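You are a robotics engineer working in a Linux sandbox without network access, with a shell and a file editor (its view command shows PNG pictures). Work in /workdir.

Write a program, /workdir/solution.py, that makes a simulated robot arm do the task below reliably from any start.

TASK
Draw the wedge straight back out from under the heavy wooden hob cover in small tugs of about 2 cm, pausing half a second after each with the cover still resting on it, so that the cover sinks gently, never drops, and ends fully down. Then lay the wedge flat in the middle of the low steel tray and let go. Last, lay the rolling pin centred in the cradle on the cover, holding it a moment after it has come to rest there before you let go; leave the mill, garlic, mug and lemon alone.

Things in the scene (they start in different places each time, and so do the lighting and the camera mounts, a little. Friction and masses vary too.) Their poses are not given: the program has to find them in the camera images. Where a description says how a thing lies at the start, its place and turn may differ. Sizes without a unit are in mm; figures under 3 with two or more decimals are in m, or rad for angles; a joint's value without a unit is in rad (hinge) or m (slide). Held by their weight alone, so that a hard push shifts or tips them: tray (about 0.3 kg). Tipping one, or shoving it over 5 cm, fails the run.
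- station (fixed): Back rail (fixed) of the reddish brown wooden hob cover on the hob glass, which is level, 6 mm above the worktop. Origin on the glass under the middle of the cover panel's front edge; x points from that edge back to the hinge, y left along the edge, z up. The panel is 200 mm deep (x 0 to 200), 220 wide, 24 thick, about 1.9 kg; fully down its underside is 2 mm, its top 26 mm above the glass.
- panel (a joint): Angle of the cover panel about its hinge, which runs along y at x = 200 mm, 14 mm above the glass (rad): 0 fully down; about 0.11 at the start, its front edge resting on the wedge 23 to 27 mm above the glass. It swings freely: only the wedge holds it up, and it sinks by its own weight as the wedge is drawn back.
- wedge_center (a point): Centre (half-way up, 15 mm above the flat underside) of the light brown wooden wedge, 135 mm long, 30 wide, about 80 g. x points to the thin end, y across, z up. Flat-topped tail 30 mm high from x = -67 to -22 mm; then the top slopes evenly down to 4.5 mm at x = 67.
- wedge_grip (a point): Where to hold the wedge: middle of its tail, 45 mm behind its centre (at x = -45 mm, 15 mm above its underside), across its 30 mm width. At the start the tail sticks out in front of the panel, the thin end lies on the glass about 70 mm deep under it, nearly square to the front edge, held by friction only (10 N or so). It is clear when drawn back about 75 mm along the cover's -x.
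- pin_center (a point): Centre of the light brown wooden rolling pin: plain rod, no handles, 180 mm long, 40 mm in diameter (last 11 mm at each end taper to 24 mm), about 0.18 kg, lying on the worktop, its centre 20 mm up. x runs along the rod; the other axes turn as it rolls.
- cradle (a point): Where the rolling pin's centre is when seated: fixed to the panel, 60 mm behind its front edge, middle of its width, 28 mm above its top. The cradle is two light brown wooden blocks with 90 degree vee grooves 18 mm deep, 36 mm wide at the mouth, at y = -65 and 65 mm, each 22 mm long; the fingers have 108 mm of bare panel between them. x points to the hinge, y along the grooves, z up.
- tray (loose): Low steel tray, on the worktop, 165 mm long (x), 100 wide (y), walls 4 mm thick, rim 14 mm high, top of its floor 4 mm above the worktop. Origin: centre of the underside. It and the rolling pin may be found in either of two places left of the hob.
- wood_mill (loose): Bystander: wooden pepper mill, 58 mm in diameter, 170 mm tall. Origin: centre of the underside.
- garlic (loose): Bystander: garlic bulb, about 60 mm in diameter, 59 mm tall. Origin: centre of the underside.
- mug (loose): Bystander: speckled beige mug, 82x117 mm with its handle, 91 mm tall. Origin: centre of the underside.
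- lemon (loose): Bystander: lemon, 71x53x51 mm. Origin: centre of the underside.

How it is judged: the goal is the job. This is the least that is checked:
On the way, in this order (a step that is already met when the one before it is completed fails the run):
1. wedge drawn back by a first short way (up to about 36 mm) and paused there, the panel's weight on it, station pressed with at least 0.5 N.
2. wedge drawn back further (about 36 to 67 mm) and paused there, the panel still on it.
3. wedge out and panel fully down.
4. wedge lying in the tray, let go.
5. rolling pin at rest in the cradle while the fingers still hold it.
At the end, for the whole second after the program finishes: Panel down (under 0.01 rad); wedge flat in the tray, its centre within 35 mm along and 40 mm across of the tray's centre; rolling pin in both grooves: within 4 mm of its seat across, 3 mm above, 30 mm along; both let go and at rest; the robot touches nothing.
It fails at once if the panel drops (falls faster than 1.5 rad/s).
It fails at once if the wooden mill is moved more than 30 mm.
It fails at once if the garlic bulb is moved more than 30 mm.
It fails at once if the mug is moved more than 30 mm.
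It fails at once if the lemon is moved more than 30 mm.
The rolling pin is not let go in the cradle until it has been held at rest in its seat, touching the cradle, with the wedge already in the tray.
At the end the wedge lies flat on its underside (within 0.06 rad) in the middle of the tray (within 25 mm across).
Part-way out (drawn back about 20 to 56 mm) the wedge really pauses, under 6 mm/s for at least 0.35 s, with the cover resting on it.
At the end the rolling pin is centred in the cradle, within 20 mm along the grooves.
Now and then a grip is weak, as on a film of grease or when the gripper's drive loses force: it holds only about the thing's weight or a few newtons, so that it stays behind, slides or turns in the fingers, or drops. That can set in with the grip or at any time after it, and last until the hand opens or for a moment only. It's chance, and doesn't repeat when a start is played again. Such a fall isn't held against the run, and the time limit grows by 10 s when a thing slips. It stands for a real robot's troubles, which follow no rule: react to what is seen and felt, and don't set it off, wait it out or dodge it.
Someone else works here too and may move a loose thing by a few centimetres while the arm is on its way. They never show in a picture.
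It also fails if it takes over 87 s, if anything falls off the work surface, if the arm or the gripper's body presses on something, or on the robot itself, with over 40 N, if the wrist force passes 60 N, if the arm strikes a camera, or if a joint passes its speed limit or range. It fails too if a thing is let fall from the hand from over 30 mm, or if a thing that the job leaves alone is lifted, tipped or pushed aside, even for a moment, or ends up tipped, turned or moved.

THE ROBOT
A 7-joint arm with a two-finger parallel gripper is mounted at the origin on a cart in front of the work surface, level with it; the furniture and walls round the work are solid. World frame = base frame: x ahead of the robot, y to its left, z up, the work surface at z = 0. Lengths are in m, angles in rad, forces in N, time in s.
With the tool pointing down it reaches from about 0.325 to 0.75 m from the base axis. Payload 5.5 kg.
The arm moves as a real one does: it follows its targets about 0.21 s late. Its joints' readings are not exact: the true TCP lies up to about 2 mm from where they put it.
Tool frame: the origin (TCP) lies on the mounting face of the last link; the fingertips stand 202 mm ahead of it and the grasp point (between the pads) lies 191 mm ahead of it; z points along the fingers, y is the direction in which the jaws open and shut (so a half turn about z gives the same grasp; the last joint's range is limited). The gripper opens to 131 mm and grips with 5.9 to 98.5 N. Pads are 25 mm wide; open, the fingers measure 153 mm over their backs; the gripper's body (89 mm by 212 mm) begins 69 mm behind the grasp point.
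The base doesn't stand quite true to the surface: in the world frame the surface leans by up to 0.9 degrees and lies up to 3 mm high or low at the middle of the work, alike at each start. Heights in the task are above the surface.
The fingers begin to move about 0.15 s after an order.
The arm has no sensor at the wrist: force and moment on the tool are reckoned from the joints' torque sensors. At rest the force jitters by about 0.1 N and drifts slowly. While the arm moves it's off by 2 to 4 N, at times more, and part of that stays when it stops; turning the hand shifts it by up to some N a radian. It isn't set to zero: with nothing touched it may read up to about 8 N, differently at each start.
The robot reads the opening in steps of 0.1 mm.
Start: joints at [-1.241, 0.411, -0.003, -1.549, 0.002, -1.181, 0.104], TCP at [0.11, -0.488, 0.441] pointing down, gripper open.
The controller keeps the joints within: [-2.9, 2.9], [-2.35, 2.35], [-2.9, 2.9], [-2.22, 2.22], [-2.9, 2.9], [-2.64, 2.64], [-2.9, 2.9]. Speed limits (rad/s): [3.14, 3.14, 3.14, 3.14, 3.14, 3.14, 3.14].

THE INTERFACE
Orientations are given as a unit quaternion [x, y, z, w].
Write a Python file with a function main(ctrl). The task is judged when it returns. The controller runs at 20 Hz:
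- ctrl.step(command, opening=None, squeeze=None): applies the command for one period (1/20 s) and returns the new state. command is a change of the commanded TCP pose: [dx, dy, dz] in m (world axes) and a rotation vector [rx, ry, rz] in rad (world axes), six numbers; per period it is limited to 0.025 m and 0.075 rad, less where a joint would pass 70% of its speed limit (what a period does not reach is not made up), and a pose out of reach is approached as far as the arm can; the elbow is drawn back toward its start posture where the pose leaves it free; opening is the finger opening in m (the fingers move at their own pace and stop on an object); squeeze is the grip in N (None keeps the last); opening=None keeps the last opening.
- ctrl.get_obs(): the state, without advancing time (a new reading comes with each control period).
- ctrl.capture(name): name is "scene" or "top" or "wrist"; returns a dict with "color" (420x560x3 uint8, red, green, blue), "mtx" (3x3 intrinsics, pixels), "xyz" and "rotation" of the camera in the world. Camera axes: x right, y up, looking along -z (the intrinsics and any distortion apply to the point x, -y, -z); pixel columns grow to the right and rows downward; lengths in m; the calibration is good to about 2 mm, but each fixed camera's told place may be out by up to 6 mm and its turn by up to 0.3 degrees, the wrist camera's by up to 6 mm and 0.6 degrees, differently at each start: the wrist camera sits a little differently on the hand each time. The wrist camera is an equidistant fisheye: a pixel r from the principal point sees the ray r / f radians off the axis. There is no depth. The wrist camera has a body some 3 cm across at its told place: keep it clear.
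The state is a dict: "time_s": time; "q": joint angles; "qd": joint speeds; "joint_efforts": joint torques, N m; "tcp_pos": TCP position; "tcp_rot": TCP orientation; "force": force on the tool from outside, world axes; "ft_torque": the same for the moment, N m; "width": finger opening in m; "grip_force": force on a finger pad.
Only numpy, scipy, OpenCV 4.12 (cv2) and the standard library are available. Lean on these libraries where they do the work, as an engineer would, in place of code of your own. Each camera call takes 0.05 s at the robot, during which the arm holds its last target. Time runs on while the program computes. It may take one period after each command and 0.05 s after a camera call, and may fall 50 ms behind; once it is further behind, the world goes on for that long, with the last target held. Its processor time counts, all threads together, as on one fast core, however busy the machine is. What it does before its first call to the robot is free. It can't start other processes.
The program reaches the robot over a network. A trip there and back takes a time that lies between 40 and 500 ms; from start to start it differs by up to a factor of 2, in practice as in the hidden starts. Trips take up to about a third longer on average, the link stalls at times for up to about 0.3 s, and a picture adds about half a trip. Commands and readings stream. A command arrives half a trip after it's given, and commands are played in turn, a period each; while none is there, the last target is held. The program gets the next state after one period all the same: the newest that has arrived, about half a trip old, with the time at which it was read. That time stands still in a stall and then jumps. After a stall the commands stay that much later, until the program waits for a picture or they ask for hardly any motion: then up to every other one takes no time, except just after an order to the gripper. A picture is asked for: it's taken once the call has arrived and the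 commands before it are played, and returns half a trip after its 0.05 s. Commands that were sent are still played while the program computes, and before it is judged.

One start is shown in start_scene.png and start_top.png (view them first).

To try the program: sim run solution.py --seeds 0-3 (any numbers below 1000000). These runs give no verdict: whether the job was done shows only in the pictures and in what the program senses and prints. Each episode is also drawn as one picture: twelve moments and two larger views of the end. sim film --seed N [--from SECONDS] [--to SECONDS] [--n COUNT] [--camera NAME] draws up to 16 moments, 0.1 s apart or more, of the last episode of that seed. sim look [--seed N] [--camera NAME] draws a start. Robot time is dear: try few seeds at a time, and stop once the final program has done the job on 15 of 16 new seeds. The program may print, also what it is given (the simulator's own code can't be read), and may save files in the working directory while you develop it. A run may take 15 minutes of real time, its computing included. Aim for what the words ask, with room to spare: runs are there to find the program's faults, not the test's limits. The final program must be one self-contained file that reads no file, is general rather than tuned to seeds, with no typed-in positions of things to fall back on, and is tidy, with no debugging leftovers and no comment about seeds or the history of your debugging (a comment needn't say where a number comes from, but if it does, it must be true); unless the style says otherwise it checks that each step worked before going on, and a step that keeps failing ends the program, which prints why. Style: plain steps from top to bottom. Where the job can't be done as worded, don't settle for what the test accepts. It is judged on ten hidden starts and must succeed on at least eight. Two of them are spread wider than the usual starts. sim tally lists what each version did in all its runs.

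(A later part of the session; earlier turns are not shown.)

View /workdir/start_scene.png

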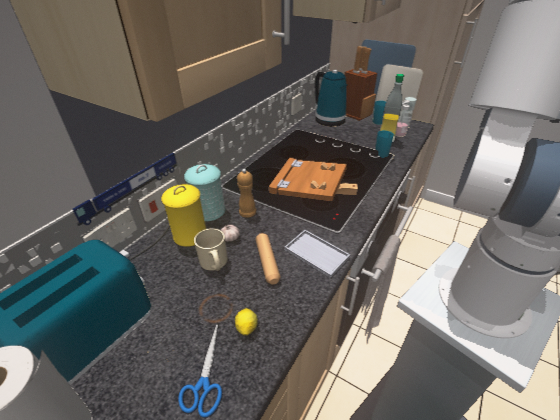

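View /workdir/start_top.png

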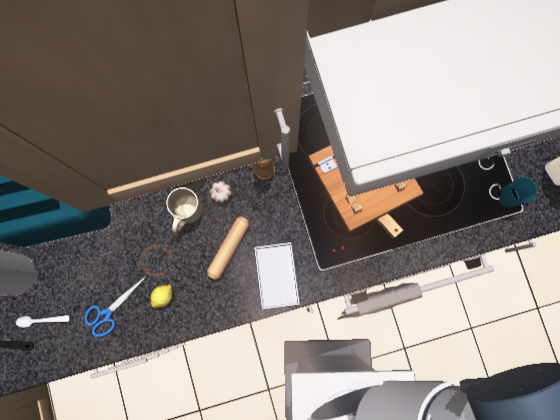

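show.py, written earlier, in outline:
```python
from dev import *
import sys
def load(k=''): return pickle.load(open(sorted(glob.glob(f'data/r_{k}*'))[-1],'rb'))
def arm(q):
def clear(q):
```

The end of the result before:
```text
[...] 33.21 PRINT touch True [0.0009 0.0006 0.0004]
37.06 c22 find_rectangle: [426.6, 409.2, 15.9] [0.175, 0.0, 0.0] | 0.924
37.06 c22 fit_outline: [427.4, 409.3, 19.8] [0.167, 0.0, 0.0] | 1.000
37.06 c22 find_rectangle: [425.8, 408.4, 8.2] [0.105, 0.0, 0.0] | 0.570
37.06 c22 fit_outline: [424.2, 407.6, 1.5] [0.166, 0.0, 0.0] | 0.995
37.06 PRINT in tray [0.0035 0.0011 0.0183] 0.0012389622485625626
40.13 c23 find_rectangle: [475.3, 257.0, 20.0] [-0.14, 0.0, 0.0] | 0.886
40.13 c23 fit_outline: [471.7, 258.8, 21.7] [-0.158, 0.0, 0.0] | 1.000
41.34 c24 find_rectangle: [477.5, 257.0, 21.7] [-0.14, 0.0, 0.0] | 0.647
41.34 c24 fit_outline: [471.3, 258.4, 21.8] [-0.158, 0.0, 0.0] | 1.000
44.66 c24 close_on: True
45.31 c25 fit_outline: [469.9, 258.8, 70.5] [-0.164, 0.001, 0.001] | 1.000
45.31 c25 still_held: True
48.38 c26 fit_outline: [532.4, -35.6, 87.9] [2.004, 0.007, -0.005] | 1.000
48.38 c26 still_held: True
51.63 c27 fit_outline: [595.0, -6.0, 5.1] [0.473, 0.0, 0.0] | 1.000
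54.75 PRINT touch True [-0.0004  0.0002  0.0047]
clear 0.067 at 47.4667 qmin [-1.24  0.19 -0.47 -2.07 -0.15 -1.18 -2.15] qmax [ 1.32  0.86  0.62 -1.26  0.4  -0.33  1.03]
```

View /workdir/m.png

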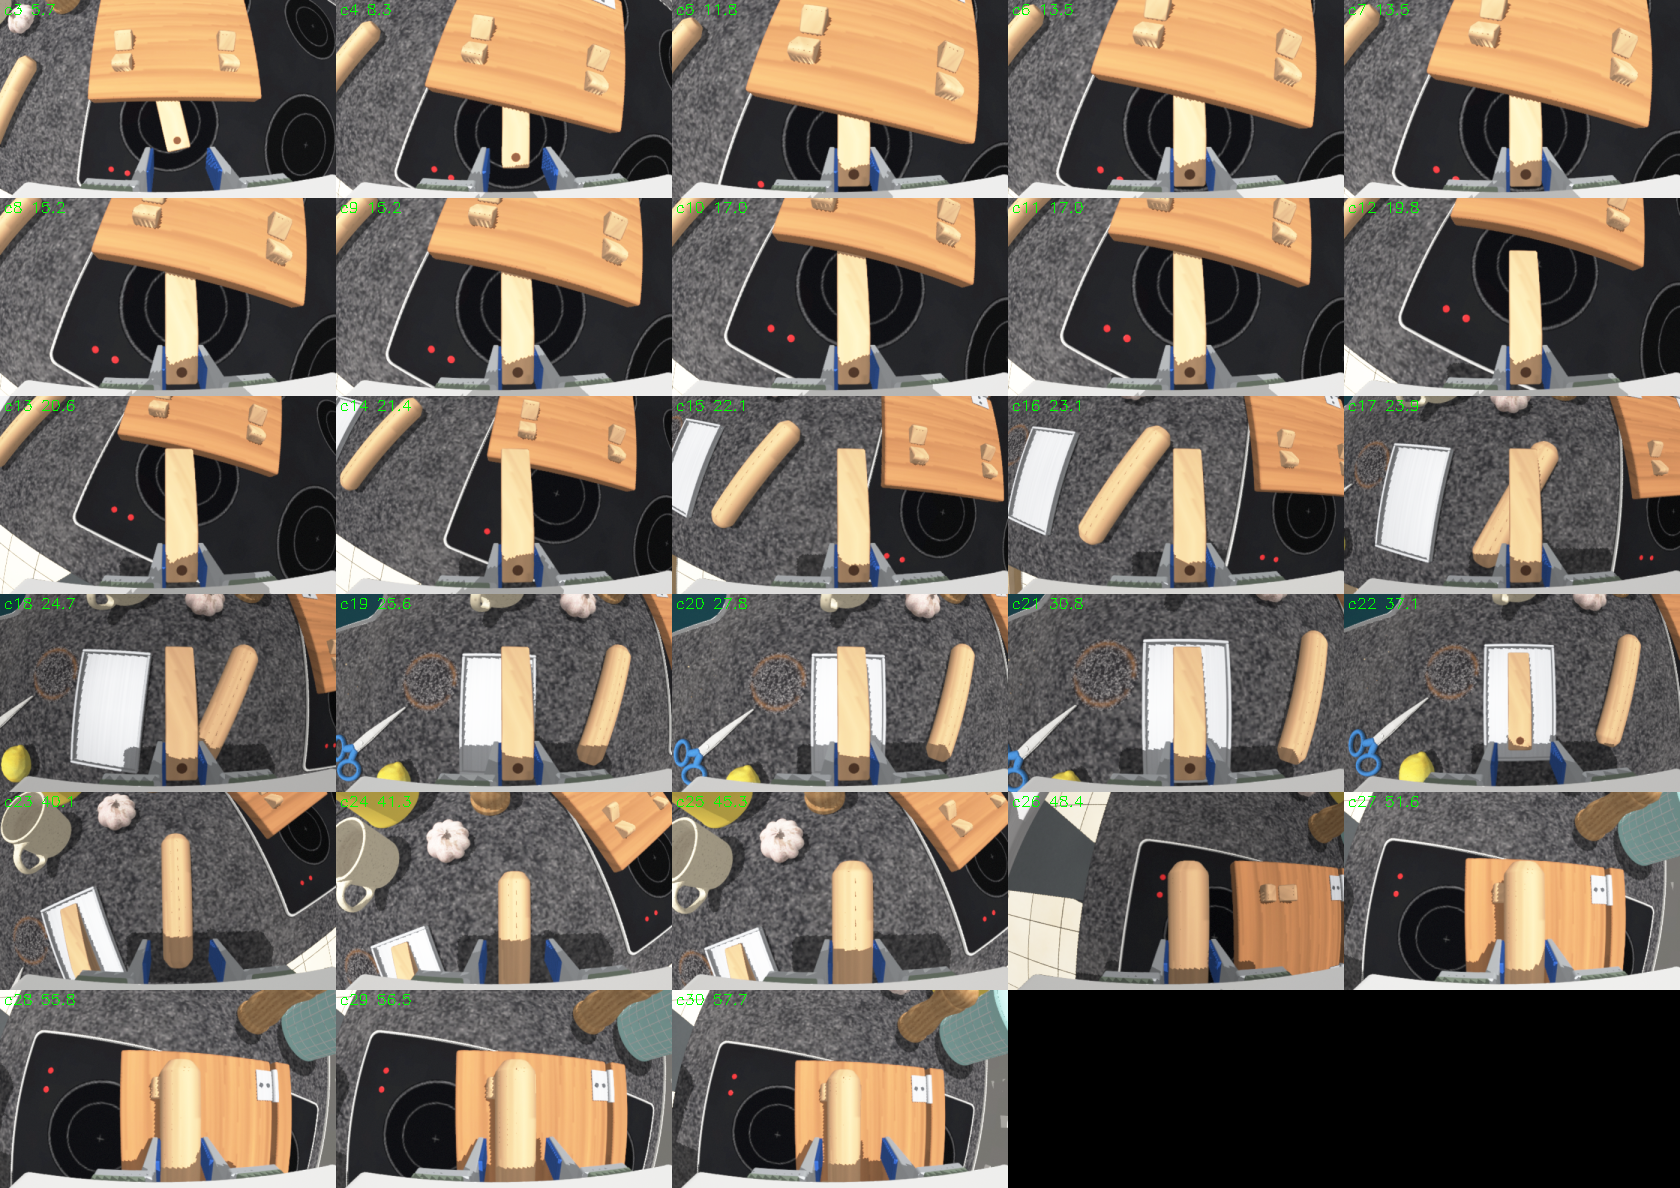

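```bash
cd /workdir; cat > tr.py <<'E'
from show import *
L=load(sys.argv[1]);k=int(sys.argv[2]);rg=[tuple(map(float,a.split('-'))) for a in sys.argv[3:]]
cz=0
for i,(c,kw,o) in enumerate(L['steps']):
    cz+=c[2]
    if i%k==0 and any(a<=o['time_s']<=b for a,b in rg):
        g=o['tcp_pos']+R.from_quat(o['tcp_rot']).apply([0,0,.191])
        print(f"{o['time_s']:.2f}",(g*1e3).round(1),'cmd',(c[:3]*1e3).round(1),'F',o['force'].round(1),'M',o['ft_torque'].round(2),round(o['width']*1e3,1),round(o['grip_force'],1),round(abs(o['qd']).max(),3),kw or '')
E
python3 tr.py '' 3 9.5-21;python3 tr.py '' 1 32-34.2 53.6-56.6
```

View /workdir/pics/film_14_0.png

```text
9.64 [557.1 -23.8  24.6] cmd [0. 0. 0.] F [-4.4 -3.7 -6.6] M [-1.25  1.05  0.28] 54.0 0.0 0.016 
9.79 [557.4 -23.8  24.5] cmd [0. 0. 0.] F [-4.7 -3.7 -6.5] M [-1.29  1.06  0.28] 54.0 0.0 0.016 
9.93 [557.5 -23.9  24.4] cmd [0. 0. 0.] F [-4.7 -3.8 -6.4] M [-1.28  1.06  0.28] 54.0 0.0 0.019 
10.09 [557.8 -23.9  24.3] cmd [0. 0. 0.] F [-4.7 -3.8 -6.2] M [-1.26  1.07  0.29] 54.0 0.0 0.018 
10.24 [558.  -24.   24.3] cmd [0. 0. 0.] F [-4.5 -3.9 -6.3] M [-1.28  1.06  0.27] 54.0 0.0 0.018 
10.39 [557.8 -23.9  24.2] cmd [0. 0. 0.] F [-4.6 -3.8 -6.7] M [-1.27  1.07  0.27] 54.0 0.0 0.017 
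10.54 [557.5 -23.8  24.2] cmd [0. 0. 0.] F [-4.5 -3.7 -6.4] M [-1.26  1.05  0.28] 54.0 0.0 0.016 
10.69 [557.4 -23.8  24.2] cmd [0. 0. 0.] F [-4.5 -3.7 -6.2] M [-1.25  1.04  0.26] 54.0 0.0 0.016 
10.83 [557.3 -23.8  24.2] cmd [0. 0. 0.] F [-4.5 -3.8 -6.3] M [-1.25  1.03  0.27] 54.0 0.0 0.014 
10.99 [557.3 -23.7  24.2] cmd [0. 0. 0.] F [-4.6 -3.6 -6.4] M [-1.24  1.02  0.27] 54.0 0.0 0.013 
11.14 [557.3 -23.7  24.1] cmd [0. 0. 0.] F [-4.6 -3.9 -6.2] M [-1.26  1.04  0.27] 54.0 0.0 0.012 
11.29 [557.3 -23.7  24.1] cmd [0. 0. 0.] F [-4.5 -3.8 -6.5] M [-1.26  1.04  0.27] 54.0 0.0 0.013 
11.44 [557.3 -23.7  24.1] cmd [0. 0. 0.] F [-4.5 -3.8 -6.4] M [-1.26  1.05  0.28] 54.0 0.0 0.011 
11.59 [557.3 -23.7  24.1] cmd [0. 0. 0.] F [-4.5 -3.7 -6.2] M [-1.26  1.04  0.27] 52.3 0.0 0.011 
11.74 [557.2 -23.8  24.1] cmd [0. 0. 0.] F [-4.8 -3.7 -6. ] M [-1.23  1.07  0.28] 29.9 30.0 0.012 
12.10 [557.2 -23.8  24.1] cmd [-0.4 -0.2  0. ] F [-5.2 -4.  -5.5] M [-1.25  1.12  0.3 ] 29.9 30.0 0.004 
12.26 [557.2 -23.8  24.1] cmd [-1.2 -0.5  0.1] F [-4.7 -3.7 -6. ] M [-1.25  1.08  0.28] 29.9 30.0 0.008 
12.41 [557.1 -23.8  24.2] cmd [-1.5 -0.7  0.1] F [-3.7 -2.2 -7.9] M [-0.96  0.94  0.31] 29.9 30.0 0.031 
12.56 [555.5 -24.8  24.1] cmd [-1.5 -0.6  0.1] F [ 0.1 -1.2  7.5] M [-0.06 -0.59  0.15] 29.9 30.0 0.041 
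12.71 [551.1 -26.   24.1] cmd [-0.9 -0.4  0.1] F [ 0.5 -1.8  6. ] M [-0.18 -0.73  0.06] 29.9 30.0 0.073 
12.86 [546.  -27.5  24. ] cmd [-0.1 -0.1  0. ] F [ 0.2 -1.3  3.6] M [-0.16 -0.75  0.12] 29.9 30.0 0.061 
13.01 [542.4 -29.1  24. ] cmd [0. 0. 0.] F [-0.1 -1.6  3.3] M [-0.09 -0.72  0.14] 29.9 30.0 0.03 
13.16 [541.1 -29.6  24. ] cmd [0. 0. 0.] F [-0.  -1.6  2.3] M [-0.16 -0.69  0.12] 29.9 30.0 0.013 
13.31 [540.8 -29.8  24. ] cmd [0. 0. 0.] F [-0.4 -0.8  2.8] M [ 0.02 -0.61  0.22] 29.9 30.0 0.011 
13.46 [540.6 -30.   24. ] cmd [0. 0. 0.] F [-1.2 -0.2  2.9] M [ 0.16 -0.47  0.31] 29.9 30.0 0.009 
13.93 [540.2 -30.5  23.9] cmd [-0.8 -0.4  0. ] F [-1.5  0.2  2.8] M [ 0.27 -0.37  0.39] 29.9 30.0 0.001 
14.07 [540.2 -30.5  23.9] cmd [-1.5 -0.8  0. ] F [-1.2  0.2  2.1] M [ 0.22 -0.41  0.34] 29.9 30.0 0.016 
14.22 [538.6 -31.1  23.9] cmd [-1.7 -0.9  0. ] F [-0.2 -1.8  2.5] M [-0.23 -0.64  0.12] 29.9 30.0 0.055 
14.38 [534.4 -33.   23.9] cmd [-1.5 -0.8  0. ] F [-0.8 -1.3  2.4] M [-0.09 -0.56  0.21] 29.9 30.0 0.081 
14.53 [529.3 -35.9  23.8] cmd [-0.8 -0.4  0. ] F [-1.2 -1.8  1.5] M [-0.22 -0.43  0.21] 29.9 30.0 0.083 
14.68 [524.7 -38.4  23.8] cmd [0. 0. 0.] F [-1.2 -1.8 -0.3] M [-0.28 -0.4   0.21] 29.9 30.0 0.063 
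14.82 [522.2 -39.7  23.8] cmd [0. 0. 0.] F [-1.3 -2.2 -0.8] M [-0.4  -0.37  0.18] 29.9 30.0 0.03 
14.97 [521.8 -39.8  23.8] cmd [0. 0. 0.] F [-0.8 -3.5 -1.3] M [-0.75 -0.4   0.04] 29.9 30.0 0.012 
15.12 [521.6 -39.9  23.8] cmd [0. 0. 0.] F [-1.  -2.6 -1.4] M [-0.54 -0.36  0.13] 29.9 30.0 0.017 
15.61 [521.  -40.3  23.8] cmd [-0.2 -0.1  0. ] F [-2.2 -1.2 -1. ] M [-0.2  -0.13  0.37] 29.9 30.0 0.001 
15.76 [521.  -40.3  23.8] cmd [-1.  -0.5  0. ] F [-1.7 -1.1 -1.1] M [-0.2  -0.14  0.35] 29.9 30.0 0.004 
15.91 [520.9 -40.4  23.8] cmd [-1.6 -0.8  0. ] F [-1.2 -1.8 -0.1] M [-0.37 -0.35  0.22] 29.9 30.0 0.022 
16.06 [518.2 -41.2  23.7] cmd [-1.7 -0.9  0. ] F [-0.9 -2.  -0.3] M [-0.39 -0.37  0.19] 29.9 30.0 0.069 
16.21 [513.5 -43.8  23.7] cmd [-1.3 -0.7  0. ] F [-1.7 -1.6 -0.9] M [-0.3  -0.27  0.24] 29.9 30.0 0.085 
16.35 [508.6 -46.7  23.7] cmd [-0.5 -0.2  0. ] F [-2.6 -1.7 -1.4] M [-0.3  -0.05  0.31] 29.9 30.0 0.082 
16.51 [503.6 -49.5  23.7] cmd [0. 0. 0.] F [-2.4 -1.5 -4. ] M [-0.39  0.08  0.26] 29.9 30.0 0.069 
16.66 [500.7 -51.4  24.1] cmd [0. 0. 0.] F [-3.3 -1.7 -6.9] M [-0.7   0.66  0.33] 29.9 30.0 0.024 
16.81 [500.2 -51.7  24.4] cmd [0. 0. 0.] F [-3.6 -1.7 -9.2] M [-0.99  0.99  0.31] 29.9 30.0 0.011 
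16.96 [500.2 -51.7  24.5] cmd [0. 0. 0.] F [ -4.   -3.1 -10. ] M [-1.39  1.23  0.21] 29.9 30.0 0.009 
17.48 [499.9 -51.8  24.5] cmd [-0.1 -0.1  0. ] F [ -3.8  -2.  -11. ] M [-1.25  1.31  0.35] 29.9 30.0 0.004 
17.62 [499.7 -52.1  24.5] cmd [-0.3 -0.2  0. ] F [ -4.2  -2.  -11. ] M [-1.16  1.39  0.44] 29.9 30.0 0.007 
17.77 [499.6 -52.1  24.6] cmd [-0.5 -0.3  0. ] F [ -4.   -2.3 -11.5] M [-1.28  1.36  0.36] 29.9 30.0 0.012 
17.92 [499.5 -52.3  24.6] cmd [-0.6 -0.3  0. ] F [ -3.9  -2.6 -12.2] M [-1.44  1.44  0.3 ] 29.9 30.0 0.023 
18.07 [499.6 -52.5  25.4] cmd [-0.8 -0.4  0. ] F [ -5.4  -3.9 -12.7] M [-1.82  1.97  0.27] 29.9 30.0 0.07 
18.23 [499.1 -52.7  25.8] cmd [-0.8 -0.4  0. ] F [ -3.7  -3.  -12.8] M [-1.59  1.58  0.27] 29.9 30.0 0.048 
18.38 [495.8 -54.6  25.6] cmd [-0.8 -0.4  0. ] F [ -3.8  -2.8 -10.6] M [-1.33  1.29  0.31] 29.9 30.0 0.047 
18.52 [492.7 -56.7  25.5] cmd [-0.8 -0.4  0. ] F [-4.7 -3.9 -7.4] M [-1.31  1.09  0.24] 29.9 30.0 0.051 
18.67 [490.4 -58.1  25.4] cmd [-0.7 -0.4  0. ] F [-4.2 -3.7 -7.9] M [-1.3   1.02  0.25] 29.9 30.0 0.047 
18.82 [487.8 -59.3  25.3] cmd [-0.5 -0.3  0. ] F [-4.2 -3.5 -7.5] M [-1.26  0.98  0.26] 29.9 30.0 0.046 
18.98 [485.5 -60.4  25.2] cmd [-0.4 -0.2  0. ] F [-3.9 -4.1 -7.2] M [-1.29  0.85  0.22] 29.9 30.0 0.041 
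19.12 [483.7 -61.1  25.2] cmd [-0.2 -0.1  0. ] F [-3.4 -4.  -6.9] M [-1.23  0.77  0.19] 29.9 30.0 0.035 
19.27 [482.5 -61.4  25.1] cmd [0. 0. 0.] F [-3.5 -3.7 -6.8] M [-1.22  0.74  0.19] 29.9 30.0 0.025 
19.43 [482.  -61.3  25. ] cmd [0. 0. 0.] F [-3.6 -4.  -6.9] M [-1.28  0.75  0.17] 29.9 30.0 0.015 
19.57 [481.9 -61.1  25. ] cmd [0. 0. 0.] F [-3.5 -3.6 -6.8] M [-1.23  0.77  0.19] 29.9 30.0 0.013 
19.73 [481.5 -62.   25.1] cmd [0. 0. 0.] F [-3.6 -3.5 -6.8] M [-1.17  0.81  0.23] 29.9 30.0 0.012 
20.05 [481.  -63.   25.2] cmd [0. 0. 1.] F [-3.9 -3.3 -7.2] M [-1.17  0.89  0.23] 29.9 30.0 0.005 
20.20 [480.9 -63.   25.2] cmd [0.  0.  6.2] F [-3.4 -3.7 -7. ] M [-1.23  0.85  0.2 ] 29.9 30.0 0.02 
20.35 [478.1 -61.1  27.8] cmd [0.  0.  7.8] F [-4.7 -3.8 -9. ] M [-1.37  1.1   0.25] 29.9 30.0 0.175 
20.50 [480.3 -61.1  44.8] cmd [0.  0.  4.8] F [-3.1 -3.8 -8.6] M [-1.38  0.87  0.18] 29.9 30.0 0.309 
20.65 [481.6 -61.3  66.3] cmd [0. 0. 0.] F [-3.1 -3.4 -8. ] M [-1.31  0.86  0.18] 29.9 30.0 0.298 
20.96 [481.3 -61.5  83.8] cmd [-1.5  6.4 -0. ] F [-4.  -3.1 -7.7] M [-1.22  1.01  0.25] 29.9 30.0 0.03 
32.01 [379.3 399.8  29.6] cmd [0. 0. 0.] F [-4.2 -0.6 -7.1] M [-0.49  1.32  0.19] 29.9 30.0 0.009 
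32.06 [379.3 399.8  29.5] cmd [0. 0. 0.] F [-4.1 -0.6 -7. ] M [-0.48  1.32  0.19] 29.9 30.0 0.006 
32.11 [379.3 399.7  29.5] cmd [ 0.   0.  -0.4] F [-4.  -0.6 -7.1] M [-0.49  1.32  0.19] 29.9 30.0 0.005 
32.15 [379.2 399.7  29.4] cmd [ 0.   0.  -0.4] F [-3.9 -0.7 -6.9] M [-0.49  1.32  0.19] 29.9 30.0 0.005 
32.21 [379.2 399.6  29.3] cmd [ 0.   0.  -0.4] F [-4.  -0.7 -7. ] M [-0.5   1.32  0.19] 29.9 30.0 0.007 
32.26 [379.2 399.6  29.3] cmd [ 0.   0.  -0.4] F [-4.1 -0.6 -7. ] M [-0.49  1.33  0.19] 29.9 30.0 0.009 
32.30 [379.2 399.6  29.3] cmd [ 0.   0.  -0.4] F [-3.9 -0.7 -6.9] M [-0.48  1.32  0.18] 29.9 30.0 0.011 
32.36 [379.2 399.5  29.2] cmd [ 0.   0.  -0.4] F [-3.9 -0.6 -6.9] M [-0.47  1.34  0.2 ] 29.9 30.0 0.012 
32.41 [379.2 399.5  29.1] cmd [ 0.   0.  -0.4] F [-4.1 -0.4 -6.9] M [-0.47  1.33  0.19] 29.9 30.0 0.011 
32.46 [379.2 399.6  29. ] cmd [ 0.   0.  -0.4] F [-4.1 -0.6 -7. ] M [-0.48  1.34  0.2 ] 29.9 30.0 0.011 
32.51 [379.2 399.7  29. ] cmd [ 0.   0.  -0.4] F [-4.1 -0.6 -7.1] M [-0.49  1.34  0.19] 29.9 30.0 0.013 
32.56 [379.3 399.7  28.8] cmd [ 0.   0.  -0.4] F [-4.  -0.7 -6.8] M [-0.49  1.33  0.19] 29.9 30.0 0.016 
32.61 [379.3 399.7  28.3] cmd [ 0.   0.  -0.4] F [-4.1 -0.9 -7. ] M [-0.55  1.35  0.19] 29.9 30.0 0.016 
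32.66 [379.2 399.6  27.8] cmd [ 0.   0.  -0.4] F [-4.  -1.1 -7. ] M [-0.56  1.32  0.17] 29.9 30.0 0.018 
32.71 [379.2 399.5  27.4] cmd [ 0.   0.  -0.4] F [-4.2 -0.8 -7. ] M [-0.52  1.34  0.19] 29.9 30.0 0.018 
32.75 [379.2 399.5  27. ] cmd [ 0.   0.  -0.4] F [-4.1 -0.9 -6.6] M [-0.5   1.33  0.18] 29.9 30.0 0.019 
32.80 [379.2 399.5  26.7] cmd [ 0.   0.  -0.4] F [-4.3 -0.9 -6.8] M [-0.51  1.35  0.19] 29.9 30.0 0.019 
32.86 [379.2 399.5  26.2] cmd [ 0.   0.  -0.4] F [-4.6 -0.8 -6.6] M [-0.5   1.4   0.21] 29.9 30.0 0.019 
32.91 [379.2 399.5  25.8] cmd [ 0.   0.  -0.4] F [-4.7 -0.9 -6.7] M [-0.51  1.4   0.21] 29.9 30.0 0.018 
32.96 [379.2 399.5  25.4] cmd [ 0.   0.  -0.4] F [-4.5 -1.  -6.8] M [-0.52  1.4   0.21] 29.9 30.0 0.017 
33.01 [379.2 399.5  25. ] cmd [ 0.   0.  -0.4] F [-4.9 -0.9 -6.2] M [-0.49  1.36  0.2 ] 29.9 30.0 0.02 
33.06 [379.3 399.6  24.8] cmd [ 0.   0.  -0.4] F [-5.2 -1.1 -4.6] M [-0.46  1.18  0.2 ] 29.9 30.0 0.022 
33.11 [379.5 399.8  24.6] cmd [ 0.   0.  -0.4] F [-5.4 -1.1 -3.1] M [-0.43  1.05  0.19] 29.9 30.0 0.022 
33.16 [379.8 399.9  24.5] cmd [ 0.   0.  -0.4] F [-5.6 -1.2  0.2] M [-0.46  0.95  0.16] 29.9 30.0 0.014 
33.21 [380.1 400.1  24.5] cmd [0.  0.  3.4] F [-7.3 -2.   6.8] M [-0.46  0.97  0.16] 29.9 30.0 0.018 
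33.25 [380.3 400.2  24.4] cmd [0. 0. 0.] F [-7.4 -2.2  8.6] M [-0.47  0.96  0.14] 29.9 30.0 0.02 
33.31 [380.7 400.4  24.4] cmd [0. 0. 0.] F [-8.  -2.5 12.7] M [-0.47  0.9   0.14] 29.9 30.0 0.017 
33.36 [381.  400.6  24.4] cmd [0. 0. 0.] F [-8.4 -2.8 16.2] M [-0.48  0.85  0.12] 29.9 30.0 0.018 
33.41 [381.3 400.8  24.4] cmd [0. 0. 0.] F [-9.  -3.  19.7] M [-0.5   0.83  0.11] 29.9 30.0 0.017 
33.46 [381.6 401.   24.4] cmd [0. 0. 0.] F [-9.7 -3.1 23.2] M [-0.53  0.83  0.1 ] 29.9 30.0 0.016 {'opening': 0.054, 'squeeze': None}
33.51 [381.8 401.1  24.4] cmd [0. 0. 0.] F [-9.8 -2.7 23.1] M [-0.46  0.87  0.13] 29.9 30.0 0.007 
33.56 [381.8 401.1  24.4] cmd [0. 0. 0.] F [-9.6 -3.  22.8] M [-0.47  0.86  0.1 ] 29.9 30.0 0.008 
33.61 [381.9 401.2  24.4] cmd [0. 0. 0.] F [-9.  -2.6 20.8] M [-0.45  0.83  0.12] 29.9 30.0 0.01 
33.66 [381.9 401.2  24.4] cmd [0. 0. 0.] F [-9.4 -2.4 20.9] M [-0.36  0.87  0.15] 29.9 30.0 0.008 
33.71 [381.9 401.2  24.4] cmd [0. 0. 0.] F [-9.6 -2.3 20.9] M [-0.34  0.95  0.15] 29.9 30.0 0.006 
33.76 [381.9 401.2  24.4] cmd [0. 0. 0.] F [-9.2 -2.1 19.9] M [-0.36  0.92  0.17] 29.9 30.0 0.006 
33.80 [381.9 401.2  24.4] cmd [0. 0. 0.] F [-1.7 -0.7 -2.1] M [-0.48  0.92  0.19] 30.2 0.3 0.059 
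33.85 [380.1 399.9  22.2] cmd [0. 0. 0.] F [-4.4 -1.2 -6.7] M [-0.5   1.31  0.2 ] 36.3 0.0 0.049 
33.91 [379.1 399.4  21.9] cmd [0. 0. 0.] F [-4.8 -1.5 -5.5] M [-0.53  1.34  0.18] 47.2 0.0 0.032 
33.96 [379.4 399.9  22.3] cmd [0. 0. 0.] F [-3.9 -0.2 -4.7] M [-0.41  1.23  0.22] 51.7 0.0 0.015 
34.01 [378.8 398.8  21.6] cmd [0. 0. 0.] F [-4.9 -1.6 -6.5] M [-0.56  1.37  0.19] 53.2 0.0 0.03 
34.06 [379.  398.7  21.8] cmd [0. 0. 0.] F [-4.3 -1.1 -5.7] M [-0.52  1.3   0.19] 53.7 0.0 0.018 
34.11 [379.3 398.9  22.1] cmd [0. 0. 0.] F [-4.4 -0.3 -5.2] M [-0.44  1.27  0.22] 53.8 0.0 0.009 
34.15 [379.  398.5  21.7] cmd [0.  0.  0.9] F [-4.5 -0.9 -6.1] M [-0.49  1.33  0.2 ] 54.0 0.0 0.012 
53.60 [648.1  22.1  63.6] cmd [0. 0. 0.] F [-3.3 -8.7 -5.7] M [-2.22  0.52  0.38] 39.6 30.0 0.023 
53.65 [648.1  22.1  63.6] cmd [0. 0. 0.] F [-3.4 -8.8 -5.7] M [-2.22  0.53  0.38] 39.6 30.0 0.022 
53.70 [648.1  22.1  63.6] cmd [0. 0. 0.] F [-3.3 -8.6 -5.7] M [-2.22  0.52  0.38] 39.6 30.0 0.022 
53.74 [648.1  22.1  63.6] cmd [0. 0. 0.] F [-3.4 -8.8 -5.7] M [-2.22  0.53  0.38] 39.6 30.0 0.021 
53.80 [648.1  22.1  63.6] cmd [0. 0. 0.] F [-3.4 -8.7 -5.7] M [-2.22  0.53  0.38] 39.6 30.0 0.022 
53.85 [648.1  22.1  63.6] cmd [0. 0. 0.] F [-3.2 -8.7 -5.7] M [-2.22  0.52  0.38] 39.6 30.0 0.022 
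53.90 [648.1  22.1  63.6] cmd [0. 0. 0.] F [-3.4 -8.9 -5.6] M [-2.23  0.52  0.38] 39.6 30.0 0.021 
53.95 [648.1  22.1  63.6] cmd [0. 0. 0.] F [-3.2 -8.7 -5.7] M [-2.23  0.52  0.38] 39.6 30.0 0.02 
54.00 [648.1  22.1  63.6] cmd [0. 0. 0.] F [-3.3 -8.7 -5.8] M [-2.22  0.52  0.38] 39.6 30.0 0.02 
54.05 [648.1  22.1  63.6] cmd [0. 0. 0.] F [-3.4 -8.8 -5.6] M [-2.23  0.52  0.39] 39.6 30.0 0.019 
54.10 [648.1  22.1  63.6] cmd [0. 0. 0.] F [-3.4 -8.6 -5.6] M [-2.22  0.52  0.38] 39.6 30.0 0.019 
54.14 [648.1  22.1  63.6] cmd [0. 0. 0.] F [-3.3 -8.9 -5.7] M [-2.22  0.52  0.37] 39.6 30.0 0.018 
54.20 [648.1  22.1  63.6] cmd [0. 0. 0.] F [-3.3 -8.8 -5.6] M [-2.22  0.53  0.37] 39.6 30.0 0.018 
54.25 [648.1  22.1  63.6] cmd [0. 0. 0.] F [-3.5 -8.8 -5.5] M [-2.22  0.53  0.37] 39.6 30.0 0.018 
54.30 [648.1  22.1  63.6] cmd [0. 0. 0.] F [-3.3 -8.8 -5.6] M [-2.23  0.53  0.38] 39.6 30.0 0.018 
54.35 [648.1  22.1  63.6] cmd [0. 0. 0.] F [-3.5 -8.8 -5.5] M [-2.22  0.53  0.39] 39.6 30.0 0.018 
54.40 [648.1  22.1  63.6] cmd [ 0.   0.  -0.4] F [-3.4 -8.8 -5.6] M [-2.23  0.53  0.38] 39.6 30.0 0.017 
54.44 [648.1  22.1  63.6] cmd [ 0.   0.  -0.4] F [-3.2 -8.8 -5.5] M [-2.23  0.52  0.37] 39.6 30.0 0.017 
54.50 [648.1  22.1  63.6] cmd [ 0.   0.  -0.4] F [-3.3 -8.7 -5.7] M [-2.22  0.52  0.38] 39.6 30.0 0.016 
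54.55 [648.1  22.1  63.6] cmd [ 0.   0.  -0.4] F [-3.6 -9.  -5.1] M [-2.19  0.57  0.4 ] 39.6 30.0 0.016 
54.60 [648.1  22.1  63.6] cmd [ 0.   0.  -0.4] F [-4.1 -8.8 -3.6] M [-2.09  0.65  0.42] 39.6 30.0 0.017 
54.65 [648.1  22.1  63.5] cmd [ 0.   0.  -0.4] F [-4.7 -9.1 -1.6] M [-1.98  0.76  0.5 ] 39.6 30.0 0.018 
54.70 [648.1  22.1  63.4] cmd [ 0.   0.  -0.4] F [-5.4 -9.3  0.5] M [-1.87  0.89  0.59] 39.6 30.0 0.017 
54.75 [648.   22.   63.3] cmd [0.  0.  2.4] F [-6.2 -9.4  2.4] M [-1.81  1.02  0.67] 39.6 30.0 0.017 
54.79 [647.9  21.9  63.2] cmd [0. 0. 0.] F [ -6.6 -10.    4.4] M [-1.72  1.1   0.68] 39.6 30.0 0.018 
54.85 [647.9  21.8  63.1] cmd [0. 0. 0.] F [-7.6 -9.7  8. ] M [-1.44  1.33  0.75] 39.6 30.0 0.016 
54.89 [647.9  21.8  63.1] cmd [0. 0. 0.] F [-8.1 -9.7  9.1] M [-1.42  1.47  0.8 ] 39.6 30.0 0.013 
54.95 [647.9  21.8  63.1] cmd [0. 0. 0.] F [-8.1 -9.6  7. ] M [-1.53  1.44  0.79] 39.6 30.0 0.013 
55.00 [647.9  21.8  63.1] cmd [0. 0. 0.] F [-7.1 -9.5  4.8] M [-1.68  1.24  0.73] 39.6 30.0 0.013 
55.05 [647.9  21.8  63.2] cmd [0. 0. 0.] F [-6.7 -9.5  3. ] M [-1.78  1.12  0.7 ] 39.6 30.0 0.012 
55.10 [647.9  21.8  63.2] cmd [0. 0. 0.] F [-6.1 -9.5  1.5] M [-1.89  1.03  0.66] 39.6 30.0 0.011 
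55.15 [647.9  21.8  63.2] cmd [0. 0. 0.] F [-5.8 -9.5  0.3] M [-1.97  0.96  0.63] 39.6 30.0 0.012 
55.19 [647.9  21.8  63.2] cmd [0. 0. 0.] F [-5.4 -9.4 -0.4] M [-2.02  0.91  0.62] 39.6 30.0 0.01 
55.25 [647.9  21.8  63.2] cmd [0. 0. 0.] F [-5.1 -9.3 -1.7] M [-2.11  0.85  0.59] 39.6 30.0 0.012 
55.30 [647.9  21.8  63.2] cmd [0. 0. 0.] F [-5.  -9.5 -2.6] M [-2.17  0.81  0.56] 39.6 30.0 0.012 
55.35 [647.9  21.8  63.2] cmd [0. 0. 0.] F [-4.8 -9.2 -3.6] M [-2.23  0.79  0.55] 39.6 30.0 0.012 
55.40 [647.9  21.8  63.2] cmd [0. 0. 0.] F [-4.6 -9.1 -4.3] M [-2.27  0.73  0.53] 39.6 30.0 0.011 
55.45 [647.9  21.8  63.3] cmd [0. 0. 0.] F [-4.3 -9.1 -4.8] M [-2.28  0.72  0.49] 39.6 30.0 0.011 
55.50 [648.   21.8  63.3] cmd [0. 0. 0.] F [-4.1 -9.2 -5.4] M [-2.31  0.69  0.45] 39.6 30.0 0.011 
55.54 [648.   21.8  63.3] cmd [0. 0. 0.] F [-4.1 -9.2 -5.9] M [-2.33  0.67  0.42] 39.6 30.0 0.011 
55.60 [648.   21.8  63.3] cmd [0. 0. 0.] F [-4.4 -9.3 -3.9] M [-2.22  0.74  0.45] 39.6 30.0 0.011 
55.65 [648.   21.8  63.3] cmd [0. 0. 0.] F [-4.5 -9.2 -3.4] M [-2.16  0.74  0.46] 39.6 30.0 0.011 
55.70 [648.   21.8  63.3] cmd [0. 0. 0.] F [-4.6 -9.2 -3.2] M [-2.18  0.77  0.46] 39.6 30.0 0.01 
55.75 [648.   21.8  63.3] cmd [0. 0. 0.] F [-4.6 -9.2 -3.4] M [-2.17  0.75  0.46] 39.6 30.0 0.01 
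55.97 [648.   21.8  63.3] cmd [0. 0. 0.] F [-4.7 -9.3 -3.2] M [-2.17  0.75  0.46] 39.6 30.0 0.007 {'opening': 0.06, 'squeeze': None}
56.02 [648.   21.8  63.3] cmd [0. 0. 0.] F [-4.7 -9.4 -3.2] M [-2.17  0.76  0.46] 39.6 30.0 0.005 
56.07 [648.   21.8  63.3] cmd [0. 0. 0.] F [-4.7 -9.4 -3.2] M [-2.17  0.76  0.47] 39.6 30.0 0.003 
56.12 [648.   21.8  63.3] cmd [0. 0. 0.] F [-4.4 -9.3 -3.1] M [-2.18  0.75  0.47] 39.6 30.0 0.003 
56.17 [648.5  22.   63.3] cmd [0. 0. 0.] F [ 0.7 -7.8 -8.7] M [-2.06 -0.33  0.29] 41.2 0.6 0.058 
56.22 [649.4  22.6  63.5] cmd [0. 0. 0.] F [ 2.  -7.4 -8. ] M [-1.97 -0.61  0.24] 49.1 0.0 0.025 
56.27 [649.6  23.   63.7] cmd [0. 0. 0.] F [ 1.9 -7.5 -7.8] M [-1.93 -0.6   0.24] 56.1 0.0 0.014 
56.32 [649.5  23.1  63.6] cmd [0. 0. 0.] F [ 1.4 -7.4 -7.8] M [-1.95 -0.54  0.26] 58.6 0.0 0.011 
56.37 [649.4  22.9  63.5] cmd [0. 0. 0.] F [ 1.8 -7.8 -7.7] M [-1.97 -0.57  0.25] 59.5 0.0 0.014 
56.42 [649.3  22.6  63.5] cmd [0. 0. 0.] F [ 1.4 -7.6 -7.7] M [-1.95 -0.56  0.24] 59.8 0.0 0.015 
56.47 [649.1  22.3  63.4] cmd [0. 0. 0.] F [ 1.7 -7.9 -7.8] M [-1.97 -0.57  0.24] 60.0 0.0 0.015
```

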